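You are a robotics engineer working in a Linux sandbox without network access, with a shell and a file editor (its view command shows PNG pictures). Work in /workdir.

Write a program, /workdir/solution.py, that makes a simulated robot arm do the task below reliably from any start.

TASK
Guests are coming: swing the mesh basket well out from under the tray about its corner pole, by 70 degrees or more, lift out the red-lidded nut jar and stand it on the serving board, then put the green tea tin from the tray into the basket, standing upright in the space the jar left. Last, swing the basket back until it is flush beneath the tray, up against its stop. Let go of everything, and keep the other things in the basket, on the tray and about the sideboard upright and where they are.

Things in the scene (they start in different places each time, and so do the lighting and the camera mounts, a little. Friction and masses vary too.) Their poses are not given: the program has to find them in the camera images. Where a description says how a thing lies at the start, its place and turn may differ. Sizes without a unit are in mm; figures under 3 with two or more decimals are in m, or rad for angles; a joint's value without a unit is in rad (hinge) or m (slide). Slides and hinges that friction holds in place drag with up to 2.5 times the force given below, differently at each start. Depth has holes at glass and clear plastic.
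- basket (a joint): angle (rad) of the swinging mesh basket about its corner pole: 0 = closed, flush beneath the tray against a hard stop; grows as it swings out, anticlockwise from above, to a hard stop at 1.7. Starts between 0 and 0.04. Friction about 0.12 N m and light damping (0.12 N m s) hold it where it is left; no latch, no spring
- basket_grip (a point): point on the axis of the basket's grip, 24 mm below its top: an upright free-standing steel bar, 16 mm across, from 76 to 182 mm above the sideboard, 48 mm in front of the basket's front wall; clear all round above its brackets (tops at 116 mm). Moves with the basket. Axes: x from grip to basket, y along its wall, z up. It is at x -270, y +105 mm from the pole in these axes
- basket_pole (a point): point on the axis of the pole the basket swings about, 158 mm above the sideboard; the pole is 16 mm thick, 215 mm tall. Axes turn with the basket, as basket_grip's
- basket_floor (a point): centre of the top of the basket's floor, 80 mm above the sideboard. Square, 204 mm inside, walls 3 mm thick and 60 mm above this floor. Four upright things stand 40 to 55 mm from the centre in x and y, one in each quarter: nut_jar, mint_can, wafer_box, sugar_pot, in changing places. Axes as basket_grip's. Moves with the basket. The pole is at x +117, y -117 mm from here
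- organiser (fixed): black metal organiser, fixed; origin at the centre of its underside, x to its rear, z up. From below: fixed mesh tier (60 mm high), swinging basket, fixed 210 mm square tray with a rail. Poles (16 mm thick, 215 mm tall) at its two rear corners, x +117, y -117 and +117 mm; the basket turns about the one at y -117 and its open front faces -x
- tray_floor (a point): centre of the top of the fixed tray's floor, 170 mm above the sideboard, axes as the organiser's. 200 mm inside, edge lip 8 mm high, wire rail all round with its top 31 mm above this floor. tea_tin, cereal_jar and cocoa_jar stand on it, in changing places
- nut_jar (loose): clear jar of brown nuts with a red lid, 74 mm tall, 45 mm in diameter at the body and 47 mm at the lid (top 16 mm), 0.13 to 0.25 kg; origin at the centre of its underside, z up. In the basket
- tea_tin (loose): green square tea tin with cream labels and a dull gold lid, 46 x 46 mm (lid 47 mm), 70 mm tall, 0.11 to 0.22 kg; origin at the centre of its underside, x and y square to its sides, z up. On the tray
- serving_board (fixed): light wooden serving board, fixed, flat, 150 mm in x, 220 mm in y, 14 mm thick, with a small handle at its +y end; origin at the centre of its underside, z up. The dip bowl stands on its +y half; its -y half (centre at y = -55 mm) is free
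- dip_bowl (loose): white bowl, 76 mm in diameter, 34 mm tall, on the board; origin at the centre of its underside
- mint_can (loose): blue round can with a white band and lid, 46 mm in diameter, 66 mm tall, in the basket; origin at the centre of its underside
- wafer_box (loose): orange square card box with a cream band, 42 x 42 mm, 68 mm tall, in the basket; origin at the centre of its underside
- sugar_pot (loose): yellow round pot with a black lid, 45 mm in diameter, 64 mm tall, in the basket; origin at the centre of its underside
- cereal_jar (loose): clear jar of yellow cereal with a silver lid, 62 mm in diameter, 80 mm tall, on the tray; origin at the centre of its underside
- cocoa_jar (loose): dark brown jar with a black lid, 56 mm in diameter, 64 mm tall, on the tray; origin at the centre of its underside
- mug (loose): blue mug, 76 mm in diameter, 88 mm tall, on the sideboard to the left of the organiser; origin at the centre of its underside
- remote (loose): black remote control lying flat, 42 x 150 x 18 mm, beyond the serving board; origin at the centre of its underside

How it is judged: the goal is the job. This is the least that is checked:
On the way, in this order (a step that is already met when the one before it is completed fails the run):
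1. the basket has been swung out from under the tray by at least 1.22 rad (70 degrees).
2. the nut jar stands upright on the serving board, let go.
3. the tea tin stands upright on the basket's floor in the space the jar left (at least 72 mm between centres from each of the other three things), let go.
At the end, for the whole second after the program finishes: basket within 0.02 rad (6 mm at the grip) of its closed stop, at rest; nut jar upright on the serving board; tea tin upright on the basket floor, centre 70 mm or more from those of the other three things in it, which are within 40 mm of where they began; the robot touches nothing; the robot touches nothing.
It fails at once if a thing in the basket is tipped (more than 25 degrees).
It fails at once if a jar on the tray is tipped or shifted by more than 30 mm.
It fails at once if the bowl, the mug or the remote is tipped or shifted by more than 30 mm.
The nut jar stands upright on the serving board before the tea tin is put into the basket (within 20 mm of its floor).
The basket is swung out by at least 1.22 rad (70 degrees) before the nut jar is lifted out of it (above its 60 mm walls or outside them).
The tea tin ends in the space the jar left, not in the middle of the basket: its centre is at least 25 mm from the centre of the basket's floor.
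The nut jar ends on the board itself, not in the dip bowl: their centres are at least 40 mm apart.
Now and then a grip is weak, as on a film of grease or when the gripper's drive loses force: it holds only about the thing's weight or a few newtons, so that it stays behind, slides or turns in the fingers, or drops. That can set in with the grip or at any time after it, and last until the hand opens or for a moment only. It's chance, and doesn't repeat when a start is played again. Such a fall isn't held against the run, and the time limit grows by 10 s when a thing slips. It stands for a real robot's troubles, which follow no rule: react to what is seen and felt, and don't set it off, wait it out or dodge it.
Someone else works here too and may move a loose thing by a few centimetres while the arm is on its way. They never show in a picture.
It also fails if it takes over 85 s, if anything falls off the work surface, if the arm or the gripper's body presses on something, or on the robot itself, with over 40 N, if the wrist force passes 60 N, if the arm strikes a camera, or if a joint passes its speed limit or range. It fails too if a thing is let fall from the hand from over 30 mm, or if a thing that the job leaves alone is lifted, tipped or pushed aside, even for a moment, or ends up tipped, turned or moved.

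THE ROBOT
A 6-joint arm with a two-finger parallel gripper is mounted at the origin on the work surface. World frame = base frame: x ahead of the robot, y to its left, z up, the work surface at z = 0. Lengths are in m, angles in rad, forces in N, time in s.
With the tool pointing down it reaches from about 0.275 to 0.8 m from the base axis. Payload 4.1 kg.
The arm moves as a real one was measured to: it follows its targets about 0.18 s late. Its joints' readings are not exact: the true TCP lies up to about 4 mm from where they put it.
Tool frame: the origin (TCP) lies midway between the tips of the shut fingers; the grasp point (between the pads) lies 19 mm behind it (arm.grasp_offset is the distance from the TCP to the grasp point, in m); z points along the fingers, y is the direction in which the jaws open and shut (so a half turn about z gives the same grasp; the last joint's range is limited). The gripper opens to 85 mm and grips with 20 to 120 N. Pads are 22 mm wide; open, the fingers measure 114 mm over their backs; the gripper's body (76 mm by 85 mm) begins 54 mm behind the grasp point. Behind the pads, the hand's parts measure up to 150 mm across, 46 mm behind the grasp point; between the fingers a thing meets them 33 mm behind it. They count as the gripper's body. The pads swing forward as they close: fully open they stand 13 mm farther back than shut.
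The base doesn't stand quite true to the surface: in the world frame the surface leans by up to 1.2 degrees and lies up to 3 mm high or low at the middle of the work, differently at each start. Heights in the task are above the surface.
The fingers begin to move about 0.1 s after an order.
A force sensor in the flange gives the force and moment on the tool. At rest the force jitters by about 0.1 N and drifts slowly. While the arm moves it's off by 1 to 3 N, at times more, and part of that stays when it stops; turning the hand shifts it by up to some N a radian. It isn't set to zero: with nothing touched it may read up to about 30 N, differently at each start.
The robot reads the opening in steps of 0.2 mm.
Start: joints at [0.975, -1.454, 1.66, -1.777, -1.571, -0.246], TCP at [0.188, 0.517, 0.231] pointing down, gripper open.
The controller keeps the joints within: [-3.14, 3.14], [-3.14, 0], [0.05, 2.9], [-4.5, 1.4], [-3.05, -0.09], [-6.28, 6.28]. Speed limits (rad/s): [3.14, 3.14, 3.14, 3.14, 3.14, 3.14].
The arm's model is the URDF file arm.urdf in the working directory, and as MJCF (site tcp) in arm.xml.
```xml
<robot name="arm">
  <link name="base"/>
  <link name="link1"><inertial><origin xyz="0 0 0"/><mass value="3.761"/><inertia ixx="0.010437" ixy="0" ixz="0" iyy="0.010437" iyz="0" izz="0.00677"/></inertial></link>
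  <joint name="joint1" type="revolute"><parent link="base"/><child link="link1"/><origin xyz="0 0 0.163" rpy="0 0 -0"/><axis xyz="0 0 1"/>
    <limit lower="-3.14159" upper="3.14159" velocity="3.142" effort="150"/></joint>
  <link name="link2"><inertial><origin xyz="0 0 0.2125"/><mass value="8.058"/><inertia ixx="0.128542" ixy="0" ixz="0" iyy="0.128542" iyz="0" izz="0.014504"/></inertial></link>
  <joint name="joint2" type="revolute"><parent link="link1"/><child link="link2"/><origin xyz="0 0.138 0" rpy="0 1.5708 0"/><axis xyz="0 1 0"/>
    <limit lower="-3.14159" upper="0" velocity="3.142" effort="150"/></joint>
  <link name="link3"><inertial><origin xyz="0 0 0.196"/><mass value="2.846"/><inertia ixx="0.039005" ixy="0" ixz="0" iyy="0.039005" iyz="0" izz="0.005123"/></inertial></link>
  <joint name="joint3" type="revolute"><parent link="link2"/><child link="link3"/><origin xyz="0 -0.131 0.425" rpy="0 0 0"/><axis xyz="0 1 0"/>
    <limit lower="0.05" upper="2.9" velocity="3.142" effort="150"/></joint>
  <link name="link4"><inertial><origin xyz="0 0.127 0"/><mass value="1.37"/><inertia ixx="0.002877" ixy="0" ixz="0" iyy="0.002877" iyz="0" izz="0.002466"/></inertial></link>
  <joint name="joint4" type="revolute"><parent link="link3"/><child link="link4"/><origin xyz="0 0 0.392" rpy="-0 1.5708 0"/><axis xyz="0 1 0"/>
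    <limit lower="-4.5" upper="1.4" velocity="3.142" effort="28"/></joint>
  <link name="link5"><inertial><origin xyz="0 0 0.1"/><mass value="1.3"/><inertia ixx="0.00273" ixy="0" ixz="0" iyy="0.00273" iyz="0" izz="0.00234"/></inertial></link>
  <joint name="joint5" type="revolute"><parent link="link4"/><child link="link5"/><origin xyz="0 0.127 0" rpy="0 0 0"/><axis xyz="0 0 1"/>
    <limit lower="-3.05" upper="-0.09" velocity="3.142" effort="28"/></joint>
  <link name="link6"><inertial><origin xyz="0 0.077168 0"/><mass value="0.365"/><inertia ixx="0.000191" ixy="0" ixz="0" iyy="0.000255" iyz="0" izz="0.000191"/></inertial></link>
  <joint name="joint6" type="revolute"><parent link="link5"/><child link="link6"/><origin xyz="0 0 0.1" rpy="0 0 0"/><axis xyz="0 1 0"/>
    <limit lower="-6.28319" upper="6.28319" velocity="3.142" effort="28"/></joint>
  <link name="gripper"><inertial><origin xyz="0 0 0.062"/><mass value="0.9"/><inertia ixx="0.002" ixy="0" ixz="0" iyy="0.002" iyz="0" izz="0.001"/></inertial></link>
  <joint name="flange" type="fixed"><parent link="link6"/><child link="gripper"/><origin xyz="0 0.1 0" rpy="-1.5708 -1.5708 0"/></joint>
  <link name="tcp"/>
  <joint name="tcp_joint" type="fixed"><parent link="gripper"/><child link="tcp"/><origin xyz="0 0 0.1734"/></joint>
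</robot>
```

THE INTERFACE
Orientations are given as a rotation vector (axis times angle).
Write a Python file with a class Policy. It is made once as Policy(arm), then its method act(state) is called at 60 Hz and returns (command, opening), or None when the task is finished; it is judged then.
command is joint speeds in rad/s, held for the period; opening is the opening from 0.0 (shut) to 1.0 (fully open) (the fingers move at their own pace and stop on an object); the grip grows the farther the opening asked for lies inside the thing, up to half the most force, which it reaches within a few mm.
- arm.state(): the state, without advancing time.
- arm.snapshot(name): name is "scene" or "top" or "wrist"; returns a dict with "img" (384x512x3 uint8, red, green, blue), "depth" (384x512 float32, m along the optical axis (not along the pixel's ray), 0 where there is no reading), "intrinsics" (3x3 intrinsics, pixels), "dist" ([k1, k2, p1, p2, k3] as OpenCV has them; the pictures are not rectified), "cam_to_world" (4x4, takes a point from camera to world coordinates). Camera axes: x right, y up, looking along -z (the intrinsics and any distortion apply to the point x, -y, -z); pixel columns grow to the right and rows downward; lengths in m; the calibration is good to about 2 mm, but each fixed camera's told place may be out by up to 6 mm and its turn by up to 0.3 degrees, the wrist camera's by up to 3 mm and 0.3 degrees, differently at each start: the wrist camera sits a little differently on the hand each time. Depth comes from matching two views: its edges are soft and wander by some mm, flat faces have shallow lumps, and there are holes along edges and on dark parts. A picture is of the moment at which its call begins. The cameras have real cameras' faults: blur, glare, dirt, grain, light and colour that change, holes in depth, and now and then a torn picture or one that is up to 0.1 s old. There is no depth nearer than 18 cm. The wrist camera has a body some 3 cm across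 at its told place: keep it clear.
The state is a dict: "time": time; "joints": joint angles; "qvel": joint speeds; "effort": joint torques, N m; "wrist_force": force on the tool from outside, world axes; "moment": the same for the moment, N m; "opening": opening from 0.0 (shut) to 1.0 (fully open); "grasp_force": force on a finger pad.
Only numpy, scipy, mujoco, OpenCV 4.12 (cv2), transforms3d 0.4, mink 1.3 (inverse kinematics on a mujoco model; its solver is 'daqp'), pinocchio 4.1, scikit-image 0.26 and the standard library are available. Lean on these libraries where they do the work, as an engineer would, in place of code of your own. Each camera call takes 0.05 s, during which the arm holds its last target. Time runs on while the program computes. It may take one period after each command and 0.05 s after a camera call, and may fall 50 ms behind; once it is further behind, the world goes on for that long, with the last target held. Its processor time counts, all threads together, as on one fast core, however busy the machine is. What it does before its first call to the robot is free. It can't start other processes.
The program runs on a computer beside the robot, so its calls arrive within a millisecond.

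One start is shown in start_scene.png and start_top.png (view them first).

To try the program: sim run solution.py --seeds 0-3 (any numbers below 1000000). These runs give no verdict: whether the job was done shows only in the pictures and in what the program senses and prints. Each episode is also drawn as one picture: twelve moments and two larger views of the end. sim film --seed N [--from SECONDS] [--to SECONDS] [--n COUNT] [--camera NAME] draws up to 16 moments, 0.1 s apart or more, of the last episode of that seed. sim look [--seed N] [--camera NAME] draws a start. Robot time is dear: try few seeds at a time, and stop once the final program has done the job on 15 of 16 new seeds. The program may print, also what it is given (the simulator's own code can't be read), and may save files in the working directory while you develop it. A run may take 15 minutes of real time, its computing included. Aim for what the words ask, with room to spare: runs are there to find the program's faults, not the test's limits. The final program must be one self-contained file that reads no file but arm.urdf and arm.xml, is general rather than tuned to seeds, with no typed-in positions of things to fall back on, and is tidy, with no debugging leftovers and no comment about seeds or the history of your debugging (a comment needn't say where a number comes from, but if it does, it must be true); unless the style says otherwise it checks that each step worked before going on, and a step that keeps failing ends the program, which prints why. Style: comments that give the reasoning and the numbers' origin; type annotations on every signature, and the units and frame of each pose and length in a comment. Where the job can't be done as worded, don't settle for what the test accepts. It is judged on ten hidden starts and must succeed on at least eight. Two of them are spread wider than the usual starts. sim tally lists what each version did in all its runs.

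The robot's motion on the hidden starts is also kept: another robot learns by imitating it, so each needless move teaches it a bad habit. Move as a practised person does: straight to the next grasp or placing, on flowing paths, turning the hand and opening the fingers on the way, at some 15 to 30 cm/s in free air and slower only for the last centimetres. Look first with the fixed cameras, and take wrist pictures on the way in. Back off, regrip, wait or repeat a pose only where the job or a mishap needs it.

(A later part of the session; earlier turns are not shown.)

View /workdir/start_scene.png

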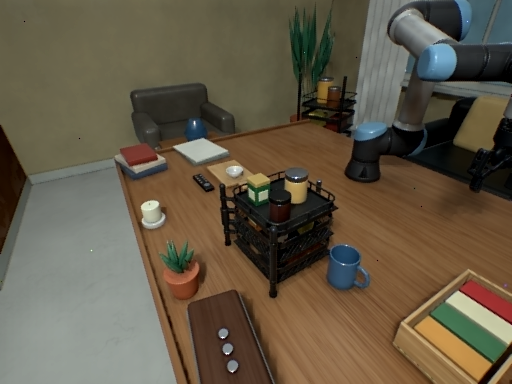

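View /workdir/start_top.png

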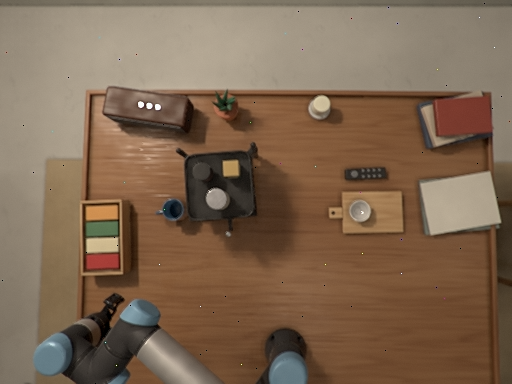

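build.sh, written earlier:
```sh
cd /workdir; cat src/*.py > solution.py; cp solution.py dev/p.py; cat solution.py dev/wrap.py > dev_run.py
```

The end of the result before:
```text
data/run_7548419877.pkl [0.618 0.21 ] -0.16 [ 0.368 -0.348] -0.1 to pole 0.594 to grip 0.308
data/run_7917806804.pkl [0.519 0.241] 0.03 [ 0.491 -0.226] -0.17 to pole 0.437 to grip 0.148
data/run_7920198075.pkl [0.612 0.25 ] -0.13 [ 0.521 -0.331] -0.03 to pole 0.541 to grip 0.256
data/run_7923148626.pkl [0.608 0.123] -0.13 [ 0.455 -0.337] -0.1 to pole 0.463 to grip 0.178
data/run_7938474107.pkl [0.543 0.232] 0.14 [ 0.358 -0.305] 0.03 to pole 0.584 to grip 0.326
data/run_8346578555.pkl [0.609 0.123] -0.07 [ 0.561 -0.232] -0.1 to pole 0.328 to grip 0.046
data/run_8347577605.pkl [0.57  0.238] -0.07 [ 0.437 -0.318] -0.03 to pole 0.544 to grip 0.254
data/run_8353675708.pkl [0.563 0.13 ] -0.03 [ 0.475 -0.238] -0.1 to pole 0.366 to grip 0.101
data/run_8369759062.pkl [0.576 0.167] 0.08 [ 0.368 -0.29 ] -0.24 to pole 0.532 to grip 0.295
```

```bash
cd /workdir; python - <<'E'
def sub(p,*pairs):
    s=open(p).read()
    for a,b in pairs:
        assert a in s,a
        s=s.replace(a,b)
    open(p,'w').write(s)
sub('src/bb_things.py',
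("def foot_row(view: View, beyond: float) -> int:","def foot_row(view: View, beyond: float) -> float:"),
("one row for each 1.6 mm.\n","one row for each 1.6 mm.\n    NaN, which fails every comparison, if nothing is seen that far off.\n"),
("return int(open_rows[-1]) if len(open_rows) else 0","return float(open_rows[-1]) if len(open_rows) else np.nan"),
("        self.see_tray(view)\n        if TEA","        self.jar_spot = self.on_board(np.array([0.0, -0.055]))  # at first the middle of the free half\n        self.see_tray(view)\n        if TEA"),
("    def over_basket(",'''    def on_board(self, local: Array) -> Array:
        """(x, y, z) of the point of the board's top at `local` from its centre, in the board's axes."""
        return np.r_[self.board.centre + turn(self.board.yaw) @ local, BOARD_TOP]

    def room_from_swing(self, place: Array) -> float:
        """How far (m) a jar on the board at `place` is from the grip and the far corner as the basket shuts."""
        paths = np.array([self.organiser.on_basket(point, angle) for angle in np.arange(self.angle, 0.6, -0.03)
                          for point in (GRIP_FROM_POLE, FLOOR_FROM_POLE + [-BASKET_HALF, BASKET_HALF])])
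        return float(np.linalg.norm(paths - place[:2], axis=1).min(initial=1.0) - (LID_WIDTH + BAR_WIDTH) / 2)

    def over_basket('''),
('''        if kind is NUT_JAR:
            return np.r_[self.board.centre + turn(self.board.yaw) @ [0.0, -0.055], BOARD_TOP]
        return self.in_basket(self.space)
''','''        return self.jar_spot if kind is NUT_JAR else self.in_basket(self.space)
'''),
("return bool(self.over_board(place, 0.03)) and length(place[:2] - self.bowl) > BOWL_RADIUS + 0.03",
"return (bool(self.over_board(place, 0.028)) and length(place[:2] - self.bowl) > BOWL_RADIUS + 0.03\n                    and self.room_from_swing(place) > 0.005)"),
)
sub('src/c_move.py',
('''    back = gap / 2 + 0.0145
    boxes = [(0, 0.011, back, 0.002), (0, 0.014, back + 0.008, 0.029), (0, 0.018, back + 0.016, 0.044),
''','''    back, tips = gap / 2 + 0.0145, 0.013 * (gap / STROKE) ** 2  # the pads swing back as they open
    boxes = [(0, 0.011, back, tips), (0, 0.014, back + 0.008, tips + 0.029), (0, 0.018, back + 0.016, tips + 0.042),
'''),
)
sub('src/d_job.py',
('''OPEN_ANGLE = 1.58  # rad: well past the 1.22 asked for, the whole basket clear of the tray, short of the stop at 1.7
''','''# rad, in order of preference: all well past the 1.22 asked for, clear of the tray, and short of the stop at 1.7.
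OPEN_ANGLES = (1.58, 1.52, 1.63, 1.46)
'''),
('''        self.scene = Scene(robot.view_of("top", shot))
''','''        self.scene = Scene(robot.view_of("top", shot))
        self.open_angle = self.lay_out()
'''),
('''    # ---- the stages
''','''    def lay_out(self) -> float:
        """Choose the jar's spot on the board and return the angle (rad) to swing to.

        The open basket's grip can overhang the board, so the spot gives way to it, and then the angle.
        """
        scene, hang = self.scene, NUT_JAR.height - GRASP_DEPTH
        places = np.array([[x, y] for x in (0, -0.02, 0.02, -0.04, 0.04) for y in (-0.055, -0.075)])  # board axes
        headings = np.radians(np.arange(150, 300, 15))
        options = []
        for angle in OPEN_ANGLES:
            scene.angle = angle
            posts = scene.posts()
            for place in places:
                spot = scene.on_board(place)
                poses = upright_poses(spot + [0, 0, hang], headings)
                room = min(clearance(poses, hand_boxes(NUT_JAR.gap, hang), posts).max(), scene.room_from_swing(spot), 0.02)
                options.append((room - 0.1 * length(place - places[0]), angle, spot))
            if max(merit for merit, _, _ in options) > 0.012:
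                break
        scene.angle = scene.first_angle
        _, angle, scene.jar_spot = max(options, key=lambda option: option[0])
        return angle

    # ---- the stages
'''),
("OPEN_ANGLE - 0.1","self.open_angle - 0.1"),("+ OPEN_ANGLE +","+ self.open_angle +"),("(OPEN_ANGLE, 1)","(self.open_angle, 1)"),
("        poses = np.c_[np.tile(position, (len(options), 1)), options, np.zeros(len(options))]\n","        poses = upright_poses(position, options)\n"),
("        return poses[np.argmax(np.minimum(room, 0.016) - 0.004 * np.abs(options - now) - 0.003 * np.abs(options - last))]",
 "        return poses[np.argmin(10 * np.exp(-room / 0.006) + np.abs(options - now) + 0.75 * np.abs(options - last))]"),
('''        Room counts up to 16 mm. A radian of turning costs 4 mm, and a radian away from the heading
        that the hand will need for the open basket's grip 3 mm, so that it doesn't turn to and fro.
''','''        The cost is the turn from here plus most of the turn on to the open basket's grip, so that the
        hand doesn't turn to and fro. Tightness is added: 4 rad's worth for 5 mm of room, 1 for 14 mm.
'''),
("robot.squeeze < 30.0  # a firm grip reads 60 N","robot.squeeze < WEAK_SQUEEZE"),
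("if robot.squeeze < 25.0:","if robot.squeeze < WEAK_SQUEEZE:"),
("LID_WIDTH - 0.010, 25.0,","LID_WIDTH - 0.010, WEAK_SQUEEZE,"),
("ATTEMPTS = 5","WEAK_SQUEEZE = 18.0  # N; a firm grip reads 60, things were seen to hold at 30 and to slide at 7\nATTEMPTS = 5"),
('''            robot.go(plan(robot.pose, to - [0, 0, OVERRUN, 0, 0], lift, OVERRUN + 0.03 + slid,
                          hand_boxes(LID_WIDTH, hang + slid), scene.posts(), OVERRUN + max(slid, 0.016)))
''','''            drop = 0.03 + slid
            if length((robot.pose - to)[:2]) < 0.02:  # nearly there: no need to rise first
                drop = min(drop, robot.pose[2] - to[2])
            robot.go(plan(robot.pose, to - [0, 0, OVERRUN, 0, 0], lift, OVERRUN + drop,
                          hand_boxes(LID_WIDTH, hang + slid), scene.posts(), OVERRUN + max(slid, 0.016)))
'''),
("(robot.left - 0.06, 0.09)","(robot.left - 0.07, 0.09)"),
)
sub('src/c_move.py',("def arch(",'''def upright_poses(position: Array, headings: Array) -> Array:
    """One hand pose at `position` (x, y, z) for each of `headings` (rad)."""
    return np.c_[np.tile(position, (len(headings), 1)), headings, np.zeros(len(headings))]


def arch('''))
sub('dev/wrap.py',("'f%d'%r","'f%.0f'%r"))
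E
cat > dev/inject.py <<'E'

# dev only: forced faults
_ca=Job.carry
_J={}
def _carry(s,kind,*a,**k):
    if kind.name in DROP: _J['t']=s.robot.state['time']+DROP.pop(kind.name)
    yield from _ca(s,kind,*a,**k)
Job.carry=_carry
_re=Job.reach
def _reach(s,stage,kind,top):
    if kind.name in MOVE: top=replace(top,centre=top.centre+MOVE.pop(kind.name))
    return (yield from _re(s,stage,kind,top))
Job.reach=_reach
_a2=Policy.act
def _act2(s,st):
    c=_a2(s,st)
    if c is not None and 't' in _J and _J['t']<st['time']<_J['t']+0.22: return c[0],0.0475/0.085
    return c
Policy.act=_act2
E
cat > inj.sh <<'E'
cd /workdir; (cat dev_run.py; echo "DROP=$1;MOVE=$2"; cat dev/inject.py) > dev_inj.py; sim run dev_inj.py --seeds $3
E
export LC_ALL=C; bash build.sh; bash inj.sh '{"nut jar":1.7}' '{"tea tin":np.array([.025,.025,0]),"nut jar":np.array([-.03,.015,0])}' 7-10
```

```text
seed 7: ran (18.59 s, 0.14 s of it while the program computed)
  peaks (forces smoothed over 0.04 s; joint_speed as a share of its limit): {'wrist_N': 12.99, 'joint_speed': 0.51}
  printed:
    10.8 s: the nut jar is slipping; setting it down.
    11.1 s: the nut jar slipped out of the fingers; trying again.
    Stopped: the nut jar is nowhere to be seen standing upright.
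    LOG /workdir/data/run_8528383754.pkl
    bas:[-2, 6, 4] bas:[-1, -2, 2] |swung False 1.575 (first 0.007)| rel z144.4 h220/16mm nut:[32, -18, 0] h220/11mm nut:[0, 0, 0] nut:[0, -1, 0] f53 h225/26mm f53 f54 rel z103.6
seed 8: ran (18.02 s, 0.13 s of it while the program computed)
  peaks (forces smoothed over 0.04 s; joint_speed as a share of its limit): {'wrist_N': 11.06, 'joint_speed': 0.51}
  printed:
    11.0 s: the nut jar is slipping; setting it down.
    11.2 s: the nut jar slipped out of the fingers; trying again.
    Stopped: the nut jar is nowhere to be seen standing upright.
    LOG /workdir/data/run_8529645641.pkl
    bas:[-1, 5, 2] bas:[0, -1, 1] |swung False 1.583 (first 0.034)| rel z144.3 h250/4mm nut:[33, -13, 1] h235/10mm nut:[0, 0, 1] nut:[1, 0, 1] f54 h235/45mm f54 rel z177.3
seed 9: ran (18.59 s, 0.12 s of it while the program computed)
  peaks (forces smoothed over 0.04 s; joint_speed as a share of its limit): {'wrist_N': 12.71, 'joint_speed': 0.5}
  printed:
    11.0 s: the nut jar is slipping; setting it down.
    11.2 s: the nut jar slipped out of the fingers; trying again.
    Stopped: the nut jar is nowhere to be seen standing upright.
    LOG /workdir/data/run_8532312802.pkl
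    bas:[-10, 1, 2] bas:[0, -1, 1] |swung False 1.575 (first 0.032)| rel z144.6 h250/5mm nut:[32, -18, 1] h235/14mm nut:[0, 0, 1] nut:[1, 0, 1] f53 h235/39mm f54 rel z168.9
seed 10: ran (18.07 s, 0.12 s of it while the program computed)
  peaks (forces smoothed over 0.04 s; joint_speed as a share of its limit): {'wrist_N': 15.48, 'joint_speed': 0.51}
  printed:
    11.1 s: the nut jar is slipping; setting it down.
    11.3 s: the nut jar slipped out of the fingers; trying again.
    Stopped: the nut jar is nowhere to be seen standing upright.
    LOG /workdir/data/run_8530797488.pkl
    bas:[-1, -2, 4] bas:[0, -1, 2] |swung False 1.582 (first 0.020)| rel z145.7 h265/-2mm nut:[30, -11, 1] h225/11mm nut:[1, -1, 1] nut:[0, 0, 1] f54 h225/36mm f53 rel z160.2
seed 7 drawn, picture: /workdir/pics/film_20_7.png
seed 8 drawn, picture: /workdir/pics/film_20_8.png
seed 9 drawn, picture: /workdir/pics/film_20_9.png
seed 10 drawn, picture: /workdir/pics/film_20_10.png
4 run
```

```bash
cd /workdir; cat > dev/tops.py <<'E'
import sys,pickle
from p import *
from common import jet
rows=[]
for f in sys.argv[1:]:
    L,S=pickle.load(open(f,'rb'))
    T=[s for s in S if s[0]=='top']
    s=merge_shots([x[3] for x in T[:3]]);r=pixel_rays(s);tb=fit_table(make_view(s,r,np.eye(4)))
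    s=merge_shots([x[3] for x in T[-6:-3]]);v=make_view(s,r,tb)
    a=np.s_[140:265,230:440];z=lambda im:cv2.resize(im,None,fx=3.5,fy=3.5,interpolation=cv2.INTER_NEAREST)
    rows.append(np.hstack([z(s['img'][a][...,::-1]),z(jet(np.nan_to_num(v.height),0,.16,s['depth']>0)[a])]))
cv2.imwrite('pics/a.png',np.vstack(rows))
E
python dev/tops.py data/run_8528383754.pkl data/run_8529645641.pkl data/run_8532312802.pkl data/run_8530797488.pkl; sim film --seed 9 --from 10.8 --to 12.3 --n 12 --camera wrist
```

View /workdir/pics/a.png

View /workdir/pics/film_20_9.png

```text
picture: /workdir/pics/part_1_9.png
```

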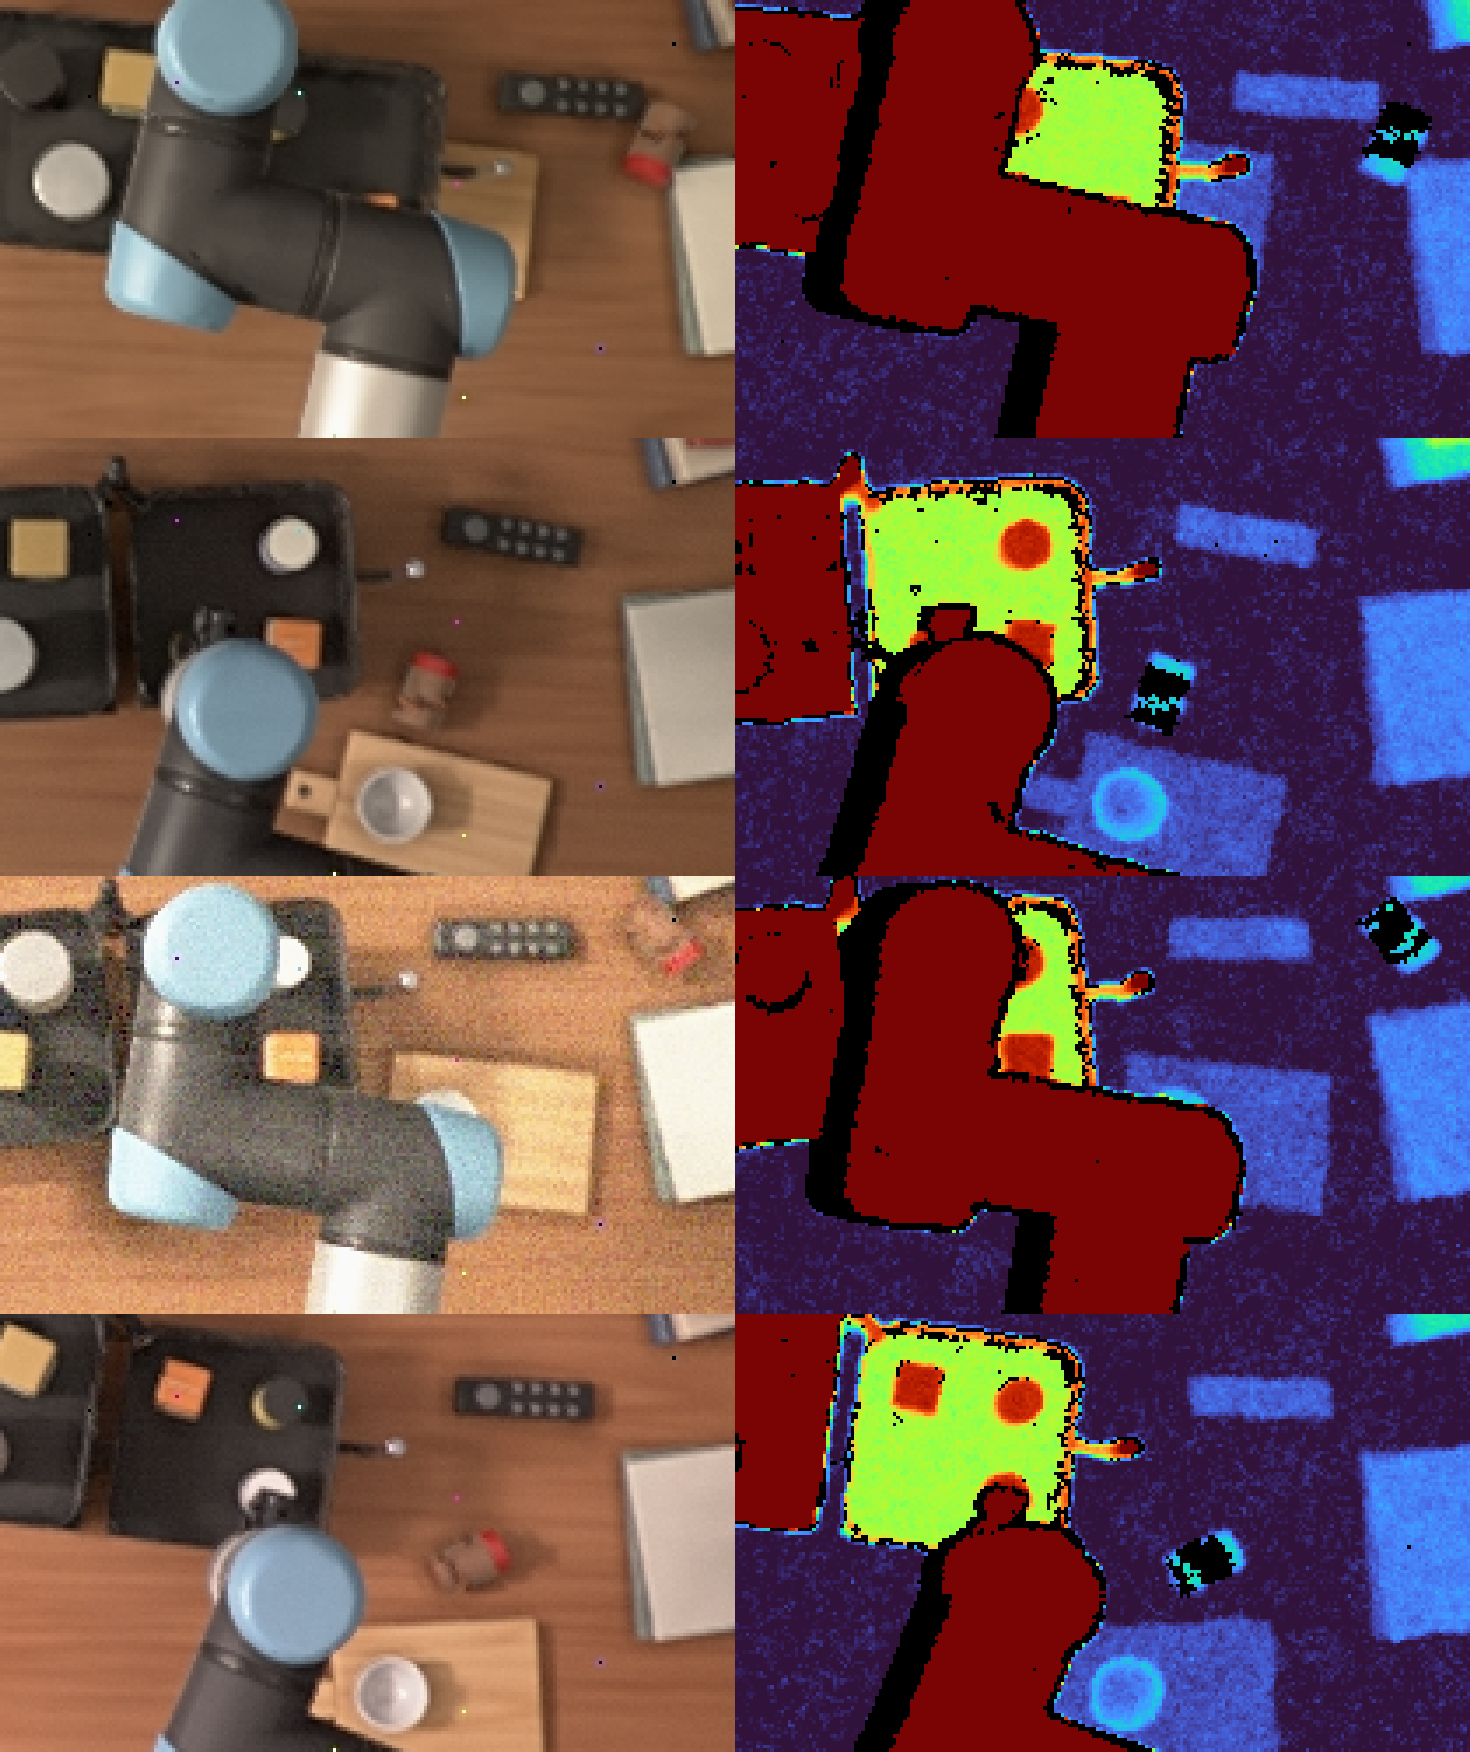

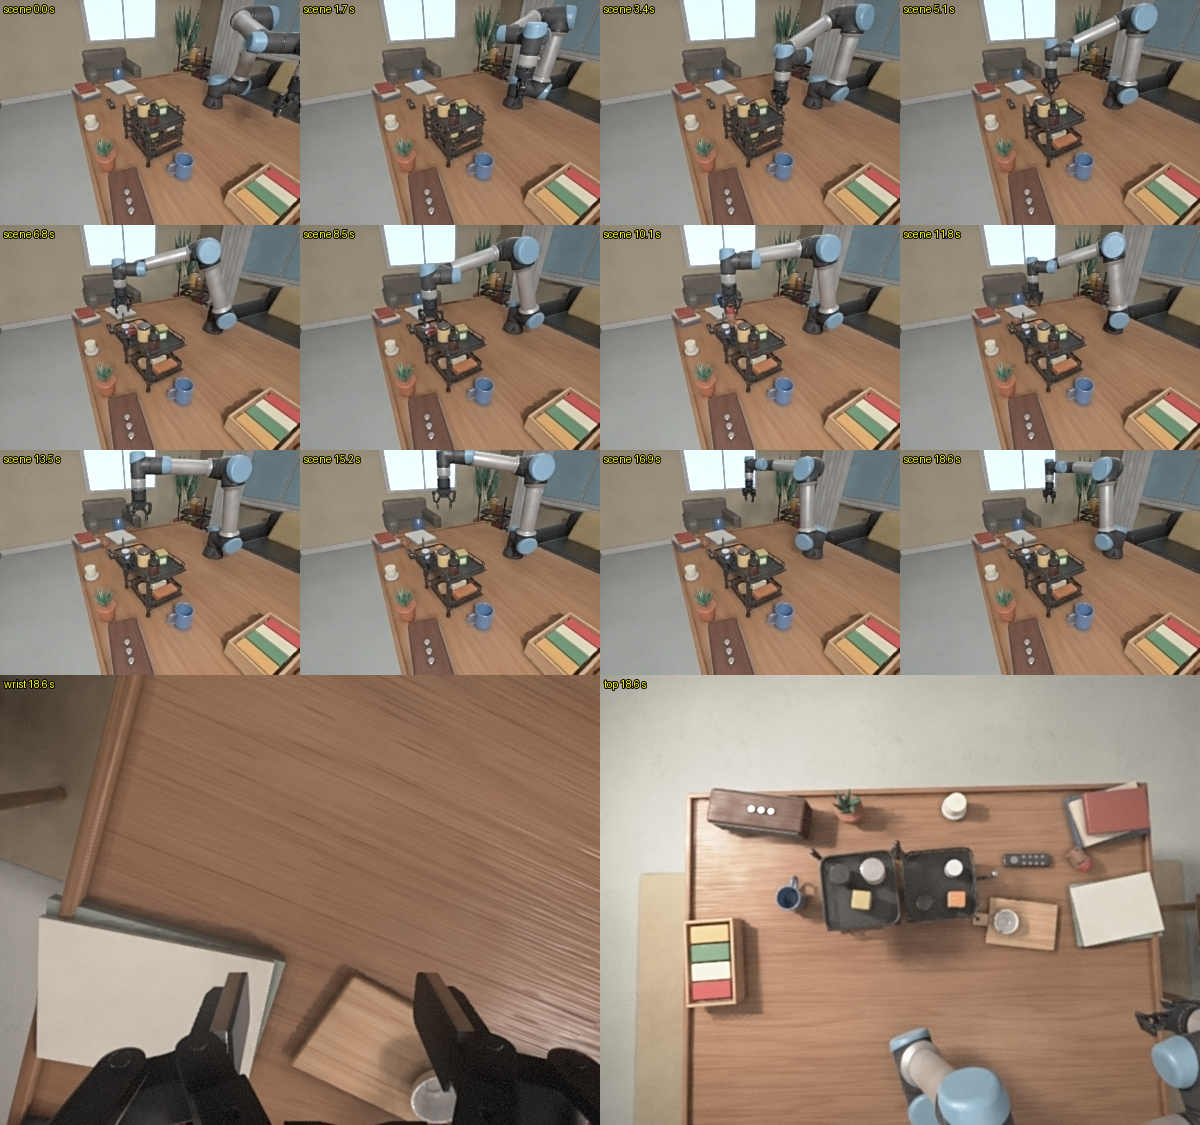

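```bash
cd /workdir; cat > dev/sub.py <<'E'
def sub(p,*pairs):
    s=open(p).read()
    for a,b in pairs:
        assert a in s,a
        s=s.replace(a,b)
    open(p,'w').write(s)
def between(p,a,b,new):
    s=open(p).read();i=s.index(a);j=s.index(b,i);open(p,'w').write(s[:i]+new+s[j:])
E
PYTHONPATH=dev python - <<'E'
from sub import *
sub('src/b_see.py',('''    def pixel_size(''','''    def on_level(self, mask: Array, height: float) -> Array:
        """(x, y) at which the rays of the pixels in `mask` cross `height` (m); needs no depth."""
        rays = self.rays[mask] @ self.eye[:3, :3].T
        return self.eye[:2, 3] + rays[:, :2] * ((height - self.eye[2, 3]) / rays[:, 2:])

    def pixel_size('''))
sub('src/bb_things.py',('''def find_tops(''','''@dataclass
class Fallen:
    """A thing lying on its side."""
    centre: Array  # (x, y, z) of the surface under its middle, m
    foot: float  # rad, the direction from its lid to its foot


def find_tops('''),
("else min(red, green) - blue\n","else min(red, green) - blue - 2 * max(green - red, 0)\n"),
("the tin's the only yellow one:\n    they score about 0.5 and 0.3, the rest below 0. Glare can whiten either, so height and\n    size count too","the tin's the only yellow one\n    (its green underside loses): they score about 0.5 and 0.3, the rest below 0. Glare can whiten\n    either, so height and size count too"),
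)
between('src/bb_things.py','    def find_stray(','    def round_posts(','''    def is_new(self, view: View) -> Array:
        """Mask of the top picture's pixels that may show a dropped thing: changed, or over the tray."""
        unchanged = np.abs(view.height - self.first_view.height) < 0.012
        return ~unchanged | self.over_tray(view.points, 0.1)

    def is_unknown(self, place: Array) -> bool:
        return bool(np.linalg.norm(self.round_posts()[:, :2] - place[:2], axis=1).min() > 0.025)

    def find_standing(self, view: View, kind: Kind) -> Optional[Top]:
        """A dropped `kind` that stands upright anywhere in the top picture."""
        mask = self.is_new(view) & (np.abs(view.height - self.ground(view.points) - kind.height) < 0.016)
        for top in find_tops(view, mask):
            if self.is_unknown(top.centre) and likeness(top, kind, self.ground(top.centre)) > -0.05:
                return self.standing(top, kind)
        return None

    def find_fallen(self, view: View, kind: Kind) -> Optional[Fallen]:
        """A dropped `kind` that lies on its side anywhere in the top picture."""
        ground = self.ground(view.points)
        solid = self.is_new(view) & (np.abs(view.height - ground - 0.040) < 0.016)
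        # The jar's clear body is a hole in the depth.
        holes = np.isnan(view.height) & ~np.isnan(self.first_view.height) & (kind is NUT_JAR)
        for part in regions(solid | holes, 120, trim=7):
            if (part & solid).sum() < 25:
                continue
            floor = float(np.median(ground[part & solid]))
            outline = view.on_level(part, floor + 0.03)
            centre, sides, degrees = cv2.minAreaRect(outline.astype(np.float32))
            if abs(min(sides) - LID_WIDTH) > 0.012 or abs(max(sides) - kind.height) > 0.016 or not self.is_unknown(np.array(centre)):
                continue
            axis = np.radians(degrees) + (np.pi / 2 if sides[1] > sides[0] else 0.0)
            along = (outline - centre) @ direction(axis)
            redness = view.colour[part].astype(float) @ [1, -1, 0]  # either lid is redder than its body
            lid_ahead = redness[along > along.max() - 0.012].mean() > redness[along < along.min() + 0.012].mean()
            return Fallen(np.r_[centre, floor], axis + np.pi * lid_ahead)
        return None

    def free_patch(self, near: Array) -> Array:
        """(x, y, 0) of the bare patch of sideboard nearest to `near` where the hand can lean 45 degrees."""
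        posts = self.posts()
        patches = [0.42 * direction(angle) for angle in np.arange(-1.5, 1.0, 0.1)]  # easy reach, however it leans
        for patch in sorted(patches, key=lambda patch: length(patch - near[:2])):
            bare = np.abs(self.first_view.height[self.first_view.near(patch, 0.11)]) < 0.009
            under_the_lean = posts[:, 3] < np.linalg.norm(posts[:, :2] - patch, axis=1) - 0.11
            if len(bare) > 1500 and bare.mean() > 0.96 and under_the_lean.all():
                return np.r_[patch, 0.0]
        raise Failure("there is no free patch on the sideboard to stand a fallen thing up")

''')
sub('src/c_move.py',
("def hand_boxes(gap: float, hang: float = 0.0)","def hand_boxes(gap: float, hang: float = 0.0, span: float = LID_WIDTH)"),
('''    """The hand as boxes open to the top, with pads `gap` apart and a thing hanging `hang` below the TCP (m).

''','''    """The hand as boxes open to the top, with its pads `gap` (m) apart.

    A thing in them hangs `hang` (m) below the TCP and measures `span` (m) along the heading.
'''),
("(0, LID_WIDTH / 2, LID_WIDTH / 2, -hang)","(0, span / 2, LID_WIDTH / 2, -hang)"),
('''    def at(self, along''','''    @classmethod
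    def line(cls, start: Array, end: Array, speed: float) -> Route:
        return cls.through(np.linspace(start, end, 40), np.full(40, speed))

    def at(self, along'''),
('''    def can_turn_to(''','''    def leaning(self, grasp_point: Array, heading: float, pitch: float) -> Array:
        """The hand pose whose grasp point, between the pads, is at `grasp_point` (x, y, z)."""
        fingers = np.r_[-np.sin(pitch) * direction(heading), -np.cos(pitch)]
        return np.r_[grasp_point + self.arm.grasp_offset * fingers, heading, pitch]

    def can_turn_to('''))
sub('src/d_job.py',
("Route.through(np.linspace(robot.pose, robot.pose + [0, 0, 0.08, 0, 0], 40), np.full(40, LIFT))","Route.line(robot.pose, robot.pose + [0, 0, 0.08, 0, 0], LIFT)"),
("ATTEMPTS = 5","ANY_HEADING = np.radians(np.arange(0, 360, 5))\nATTEMPTS = 5"),
("else np.radians(np.arange(0, 360, 5))","else ANY_HEADING"),
('''                if (yield from robot.run(stop=lambda: robot.jolt()[2] > 7.0)):
                    robot.halt()
                    raise Mishap(stage, f"the fingers met something on the way down to the {kind.name}")
''','''                yield from self.descend(stage, kind)
'''),
('''    def close_on(''','''    def descend(self, stage: Stage, kind: Kind) -> Steps:
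        """Finish a reach, stopping at once if the fingers land on something."""
        robot = self.robot
        if (yield from robot.run(stop=lambda: robot.jolt()[2] > 7.0)):  # moving, the sensor errs by up to 3 N
            robot.halt()
            raise Mishap(stage, f"the fingers met something on the way down to the {kind.name}")

    def close_on('''),
('''    def let_go(''','''    def take(self, kind: Kind, check: Optional[Kind] = None) -> Steps:
        """Close firmly on the jar or the tin, and make sure of its width and of the squeeze."""
        robot = self.robot
        yield from self.close_on(LID_WIDTH - 0.010, WEAK_SQUEEZE, check)
        if abs(robot.width - LID_WIDTH) > 0.005:
            raise Mishap(STAGE_OF[kind], f"the fingers closed to {robot.width * 1000:.0f} mm at the {kind.name}")
        if robot.squeeze < WEAK_SQUEEZE:
            raise Mishap(STAGE_OF[kind], f"the grip on the {kind.name} is weak")

    def let_go('''))
between('src/d_job.py','    def deliver(','class Policy','''    def deliver(self, kind: Kind) -> Steps:
        """Pick `kind` up from wherever it is and stand it at its destination."""
        robot, scene = self.robot, self.scene
        if kind not in scene.things:
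            yield from self.recover(kind)
        if scene.is_delivered(kind):
            return
        found = yield from self.reach(STAGE_OF[kind], kind, scene.things[kind])
        if found is None:
            del scene.things[kind]
            raise Mishap(STAGE_OF[kind], f"the {kind.name} is not where it was seen")
        scene.things[kind] = Top(found, robot.pose[3])
        yield from self.take(kind, check=NUT_JAR if kind is TEA_TIN else None)

        spot, hang = scene.destination(kind), kind.height - GRASP_DEPTH
        release_gap = TIN_RELEASE_GAP if kind is TEA_TIN else TEA_TIN.gap  # from the board on to the tin
        goal = self.choose_heading(spot + [0, 0, hang], ANY_HEADING, hand_boxes(release_gap, hang))
        yield from self.carry(kind, goal, hang, LID_WIDTH)
        yield from self.let_go(release_gap)
        scene.things[kind] = Top(spot + [0, 0, kind.height], goal[3])

    def dropped(self) -> bool:
        return self.robot.width < LID_WIDTH - 0.006

    def weak(self) -> bool:
        return self.robot.squeeze < WEAK_SQUEEZE

    def touched(self) -> bool:
        """Whether the held thing has met a surface; the sensor is the quieter the slower the arm moves."""
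        return self.robot.jolt()[2] > (3.0 if self.robot.speed < FEEL + 0.001 else 6.0)

    def carry(self, kind: Kind, goal: Array, hang: float, span: float) -> Steps:
        """Carry the thing just grasped to the hand pose `goal` and set it down there by touch.

        `hang` and `span` (m) are as for `hand_boxes`. A thing that slips just after lift-off is put
        back; later it is taken on to the goal, higher and more gingerly, as it may hang lower.
        """
        robot, scene, stage = self.robot, self.scene, STAGE_OF[kind]
        foot = foot_row((yield from robot.look("wrist")), 0.0)
        origin, start = scene.things.pop(kind, None), robot.pose

        def set_out(to: Array, slid: float, lift: float) -> None:
            """Head for the hand pose `to`, first up by `lift`, with a thing that may hang lower by `slid` (m)."""
            drop = 0.03 + slid
            if length((robot.pose - to)[:2]) < 0.02:  # nearly there: no need to rise first
                drop = min(drop, robot.pose[2] - to[2])
            robot.go(plan(robot.pose, to - [0, 0, OVERRUN, 0, 0], lift, OVERRUN + drop,
                          hand_boxes(LID_WIDTH, hang + slid, span), scene.posts(), OVERRUN + max(slid, 0.016)))

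        set_out(goal, 0.0, 0.03)
        for left in (robot.left - 0.07, 0.09):  # one picture after lift-off and one on the way down
            slipping = yield from robot.run(left, self.weak)
            if not slipping:
                view = yield from robot.look("wrist")
                slipping = foot_row(view, 0.215) < foot - SLIDE_ROWS  # the thing itself is nearer than 0.215 m
            if slipping:
                break
        else:
            surface = find_level(view, goal[:3] - [0, 0, hang], 0.007)
            robot.aim[2] = 0.0 if surface is None else surface + hang - goal[2]
            stopped = yield from robot.run(stop=lambda: self.weak() or self.touched())
            slipping = self.weak()
            if not stopped:  # the late arm is still on its way to the route's end
                yield from robot.wait(0.3, self.touched)

        going_back = slipping and length((robot.actual() - start)[:2]) < 0.02
        if slipping and not self.dropped():
            print(f"{robot.state['time']:.1f} s: the {kind.name} is slipping; setting it down.")
            if going_back:
                robot.halt()
            set_out(start if going_back else goal, SLIDE, 0.0)
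            # In a weak grip the touch is too faint to feel, and the thing just slides back up the pads.
            yield from robot.run(stop=lambda: self.dropped() or (robot.left < OVERRUN + SLIDE + 0.02 and self.touched()))
        if going_back and origin is not None:
            scene.things[kind] = origin
        if self.dropped():
            raise Mishap(stage, f"the {kind.name} slipped out of the fingers")
        robot.halt()
        if going_back:
            raise Mishap(stage, f"the {kind.name} had to be put back")
        if robot.pose[2] > goal[2] + SLIDE + 0.008:  # letting go here would drop it
            yield from self.carry_on_down(kind, goal)

    # ---- after a drop

    def recover(self, kind: Kind) -> Steps:
        """Find a dropped thing with the top camera, and stand it up if it has fallen over."""
        robot, scene = self.robot, self.scene
        for vantage in (None, -1.2, 0.35):  # rad about the base: where the arm is, then out to each side
            if vantage is not None:
                goal = self.choose_heading(np.r_[0.43 * direction(vantage), 0.22], ANY_HEADING, hand_boxes(robot.gap))
                robot.go(plan(robot.pose, goal, 0.02, 0.0, hand_boxes(robot.gap), scene.posts()))
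                yield from robot.run()
            before = None
            for _ in range(12):  # a jar may roll on for seconds: wait until two pictures agree
                yield from robot.wait(0.35)
                view = robot.view_of("top", robot.long_shot())
                seen = scene.find_standing(view, kind) or scene.find_fallen(view, kind)
                if seen is None:
                    break
                if before is not None and length(seen.centre - before.centre) < 0.004:
                    if not 0.28 < length(seen.centre[:2]) < 0.85:
                        raise Failure(f"the {kind.name} has come to rest out of reach")
                    scene.things[kind] = seen if isinstance(seen, Top) else (yield from self.stand_up(kind, seen))
                    return
                before = seen
        raise Failure(f"the {kind.name} is nowhere to be seen, standing or lying flat")

    def stand_up(self, kind: Kind, fallen: Fallen) -> Steps:
        """Lay a fallen thing on a free patch, regrip it leaning 45 degrees, and lean over the other way.

        That is a quarter turn with the hand never nearer than 45 degrees to the surface. Returns its Top.
        """
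        robot, scene, stage = self.robot, self.scene, STAGE_OF[kind]
        hang = 0.015  # m: the pads reach 4 mm past its axis, and pass over the remote or the board's edge
        gap = STROKE if fallen.centre[2] < BASKET_FLOOR else kind.gap  # only the top camera guides this grasp
        grasp = self.choose_heading(fallen.centre + [0, 0, hang], fallen.foot + np.array([0, np.pi]), hand_boxes(gap))
        robot.gap = gap
        robot.go(plan(robot.pose, grasp, 0.0, 0.07, hand_boxes(gap), scene.posts()))
        yield from robot.run(0.07)
        surface = find_level((yield from robot.look("wrist")), fallen.centre, 0.007)
        robot.aim[2] = 0.0 if surface is None else surface - fallen.centre[2]
        yield from self.descend(stage, kind)
        yield from self.take(kind)

        # It is laid across the line from the base, so that the hand leans to the sides, where there is room.
        patch = scene.free_patch(fallen.centre)
        goal = self.choose_heading(patch + [0, 0, hang], bearing(patch) + np.array([-0.5, 0.5]) * np.pi, hand_boxes(gap))
        yield from self.carry(kind, goal, hang, kind.height)
        yield from self.let_go(kind.gap)

        # From the lid's side, 17 mm from that end, where the lid's edge still clears the palm.
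        heading, side = goal[3], np.sign(np.cos(grasp[3] - fallen.foot))  # side: +1 if the foot is on the camera's
        floor, inset, lean = robot.pose[2] - hang, 0.017, side * np.pi / 4
        pivot = patch[:2] - side * (kind.height / 2 - inset) * direction(heading)
        low, high, upright = floor + 0.028, floor + 0.085, floor + kind.height - inset  # m, of the grasp point
        robot.go(Route.line(robot.pose, robot.leaning(np.r_[pivot, low], heading, -lean), DESCENT))
        yield from robot.run()
        yield from self.take(kind)

        share = np.linspace(0, 1, 60)  # the lift leads the turn, so that the foot swings clear of the surface
        flip = np.array([robot.leaning(np.r_[pivot, z], heading, pitch) for z, pitch in
                         zip(low + (high - low) * (1 - (1 - share) ** 3), -lean * np.cos(np.pi * share))])
        robot.go(Route.through(flip, np.full(len(flip), 0.14)))
        yield from robot.run(stop=self.dropped)
        yield from robot.wait(0.15)
        robot.go(Route.line(robot.pose, robot.pose - [0, 0, high - upright + 0.012, 0, 0], 2 * CREEP))
        yield from robot.run(stop=lambda: self.dropped() or self.touched())
        lost = self.dropped()
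        robot.halt()
        yield from self.let_go(kind.gap)
        robot.go(Route.line(robot.pose, np.r_[pivot, floor + kind.height + 0.04, heading, 0.0], 0.14))
        yield from robot.run()
        if lost:
            raise Mishap(stage, f"the {kind.name} slipped while being stood up")
        return Top(np.r_[pivot, floor + kind.height], heading)


''')
sub('src/d_job.py',('''        if robot.pose[2] > goal[2] + SLIDE + 0.008:  # letting go here would drop it
            yield from self.carry_on_down(kind, goal)
''',''))
E
export LC_ALL=C; bash build.sh; cat > dev/t4.py <<'E'
import sys,pickle,time
from p import *
for f in sys.argv[1:]:
    L,S=pickle.load(open(f,'rb'))
    T=[s for s in S if s[0]=='top']
    s=merge_shots([x[3] for x in T[:3]]);r=pixel_rays(s);tb=fit_table(make_view(s,r,np.eye(4)));sc=Scene(make_view(s,r,tb));sc.angle=1.58
    sc.see_basket(make_view(T[3][3],r,tb));del sc.things[NUT_JAR]
    for k in (9,6,3):
        v=make_view(merge_shots([x[3] for x in T[len(T)-k:len(T)-k+3]]),r,tb);t=time.process_time()
        print(k,sc.find_standing(v,NUT_JAR),sc.find_fallen(v,NUT_JAR),time.process_time()-t)
    print(sc.free_patch(np.array([.5,-.3])),sc.free_patch(np.array([.6,.1])))
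E
python dev/t4.py data/run_8528383754.pkl data/run_8529645641.pkl data/run_8532312802.pkl data/run_8530797488.pkl
```

```text
9 None Fallen(centre=array([ 0.63742334, -0.42799801,  0.        ]), foot=np.float64(5.963566827902054)) 0.012071694999999938
6 None Fallen(centre=array([ 0.63674814, -0.46867445,  0.        ]), foot=np.float64(5.839896284781499)) 0.009938793999999973
3 None Fallen(centre=array([ 0.63762063, -0.46883777,  0.        ]), foot=np.float64(5.877469093546718)) 0.011430384999999932
[ 0.26107619 -0.3289973   0.        ] [ 0.26107619 -0.3289973   0.        ]
9 None Fallen(centre=array([ 0.50610012, -0.27279657,  0.        ]), foot=np.float64(2.830706013736358)) 0.012614045000000074
6 None Fallen(centre=array([ 0.5056271 , -0.27261141,  0.        ]), foot=np.float64(2.82872289083063)) 0.012314205000000022
3 None Fallen(centre=array([ 0.50591338, -0.27277523,  0.        ]), foot=np.float64(2.785693398149893)) 0.01261414400000005
[ 0.19051037 -0.37430709  0.        ] [ 0.19051037 -0.37430709  0.        ]
9 None Fallen(centre=array([ 0.64551264, -0.43303895,  0.        ]), foot=np.float64(0.5980064311906768)) 0.01271041499999992
6 None Fallen(centre=array([ 0.70086217, -0.51369083,  0.        ]), foot=np.float64(0.7411834974525985)) 0.01128030499999988
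3 None Fallen(centre=array([ 0.70099711, -0.51390052,  0.        ]), foot=np.float64(0.6490505740139529)) 0.01232686499999991
[ 0.29261682 -0.30128956  0.        ] [ 0.29261682 -0.30128956  0.        ]
9 None Fallen(centre=array([ 0.49009588, -0.31400055,  0.        ]), foot=np.float64(1.9723140669692545)) 0.011607064999999972
6 None Fallen(centre=array([ 0.49529961, -0.31178346,  0.        ]), foot=np.float64(2.0083564569245462)) 0.011461495000000044
3 None Fallen(centre=array([ 0.49548188, -0.31078285,  0.        ]), foot=np.float64(2.053266307782448)) 0.011623624999999915
[ 0.19051037 -0.37430709  0.        ] [ 0.19051037 -0.37430709  0.        ]
```

```bash
cd /workdir; PYTHONPATH=dev python - <<'E'
from sub import *
sub('src/d_job.py',
('''            slipping = self.weak()
            if not stopped:  # the late arm is still on its way to the route's end
                yield from robot.wait(0.3, self.touched)
''','''            # A touch 2 cm early is a slide too, or the sensor's noise: either way no place to let go.
            slipping = self.weak() or (stopped and robot.actual()[2] > goal[2] + 0.02)
            if not stopped:  # the late arm is still on its way to the route's end
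                yield from robot.wait(0.3, self.touched)
'''),
('''            if going_back:
                robot.halt()
            set_out(start if going_back else goal, SLIDE, 0.0)
            # In a weak grip the touch is too faint to feel, and the thing just slides back up the pads.
            yield from robot.run(stop=lambda: self.dropped() or (robot.left < OVERRUN + SLIDE + 0.02 and self.touched()))
''','''            if going_back or self.touched():
                robot.halt()
            set_out(start if going_back else goal, SLIDE, 0.0)
            yield from robot.wait(0.25, self.dropped)  # the sudden stop shakes the force sensor
            yield from robot.run(OVERRUN + SLIDE, lambda: self.dropped() or robot.jolt()[2] > 12.0)
            if robot.left > OVERRUN + SLIDE + 0.01 and not self.dropped():
                raise Failure(f"something is in the way of setting the {kind.name} down")
            # In a weak grip the touch is too faint to feel, and the thing just slides back up the pads.
            yield from robot.run(stop=lambda: self.dropped() or self.touched())
'''),
("< 0.85:","< 0.875:"),
('''        if going_back and origin''','''        if going_back and origin'''))
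sub('src/c_move.py',("max() / 3.0)","max() / 2.8)"))
E
export LC_ALL=C; bash build.sh; bash inj.sh '{"nut jar":1.7}' '{}' 7-10
```

```text
seed 7: stopped at 10.77 s: the force at the wrist passed 60 N (10.77 s, 0.12 s of it while the program computed)
  peaks (forces smoothed over 0.04 s; joint_speed as a share of its limit): {'wrist_N': 61.03, 'joint_speed': 0.55}
  printed:
    10.4 s: the nut jar is slipping; setting it down.
    10.7 s: the nut jar slipped out of the fingers; trying again.
seed 8: ran (41.1 s, 0.2 s of it while the program computed)
  peaks (forces smoothed over 0.04 s; joint_speed as a share of its limit): {'wrist_N': 45.59, 'joint_speed': 0.59}
  printed:
    10.5 s: the nut jar is slipping; setting it down.
    10.8 s: the nut jar slipped out of the fingers; trying again.
    Done after 39.7 s.
    LOG /workdir/data/run_8808667544.pkl
    bas:[0, 5, 2] bas:[0, -1, 1] |swung False 1.583 (first 0.034)| rel z144.3 h235/13mm nut:[3, 2, 1] nut:[-1, 1, 1] h235/45mm f54 f54 rel z176.1 h158/13mm h206/167mm fnan fnan f46 rel z14.8 rel z39.5 h210/156mm nut:[6, 4, 0] nut:[0, 0, 0] h210/39mm f53 f53 f53 rel z50.9 h181/6mm tea:[1, 2, 2] tea:[0, 0, 1] h235/11mm f61 f58 f58 rel z114.4 bas:[1, 2, 2] bas:[0, 0, 1] |swung True -0.001 (first 0.034)| rel z144.6 bas:[0, 0, -42]
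seed 9: ran (41.35 s, 0.12 s of it while the program computed)
  peaks (forces smoothed over 0.04 s; joint_speed as a share of its limit): {'wrist_N': 29.94, 'joint_speed': 0.5}
  printed:
    10.4 s: the nut jar is slipping; setting it down.
    10.7 s: the nut jar slipped out of the fingers; trying again.
    Done after 40.0 s.
    LOG /workdir/data/run_8810686178.pkl
    bas:[-10, 0, 2] bas:[-1, -1, 1] |swung False 1.576 (first 0.032)| rel z144.6 h300/12mm nut:[3, -3, 1] nut:[0, 0, 1] h295/39mm f60 f50 rel z167.3 h262/81mm h224/127mm fnan fnan f34 rel z15.1 rel z41.2 h225/150mm nut:[-7, -3, 0] nut:[0, 0, 0] h225/38mm f54 f54 f54 rel z52.2 h172/19mm tea:[1, 1, 1] tea:[1, 0, 0] h234/11mm f61 f58 f58 rel z114.0 bas:[-3, -1, 2] bas:[0, -1, 1] |swung True 0.011 (first 0.032)| rel z144.6 bas:[0, 2, -42]
seed 10: ran (41.55 s, 0.12 s of it while the program computed)
  peaks (forces smoothed over 0.04 s; joint_speed as a share of its limit): {'wrist_N': 27.1, 'joint_speed': 0.48}
  printed:
    10.4 s: the nut jar is slipping; setting it down.
    10.7 s: the nut jar slipped out of the fingers; trying again.
    Done after 40.2 s.
    LOG /workdir/data/run_8812388994.pkl
    bas:[-1, -2, 4] bas:[0, -1, 2] |swung False 1.582 (first 0.020)| rel z145.7 h220/13mm nut:[0, -1, 1]! nut:[2, 3, 1] h220/33mm f54 f54 rel z159.2 h291/81mm h206/142mm fnan fnan f47 rel z17.3 rel z48.2 h210/171mm nut:[-3, -3, -1] nut:[0, 1, 0] h220/33mm f54 f53 f53 rel z53.1 h247/3mm tea:[1, 5, 2] tea:[1, 0, 1] h220/11mm f60 f57 f57 rel z114.2 bas:[3, 3, 3] bas:[0, 0, 1] |swung True -0.004 (first 0.020)| rel z144.5 bas:[-1, -1, -42]
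seed 7 drawn, picture: /workdir/pics/film_24_7.png
seed 8 drawn, picture: /workdir/pics/film_24_8.png
seed 9 drawn, picture: /workdir/pics/film_24_9.png
seed 10 drawn, picture: /workdir/pics/film_24_10.png
4 run
```

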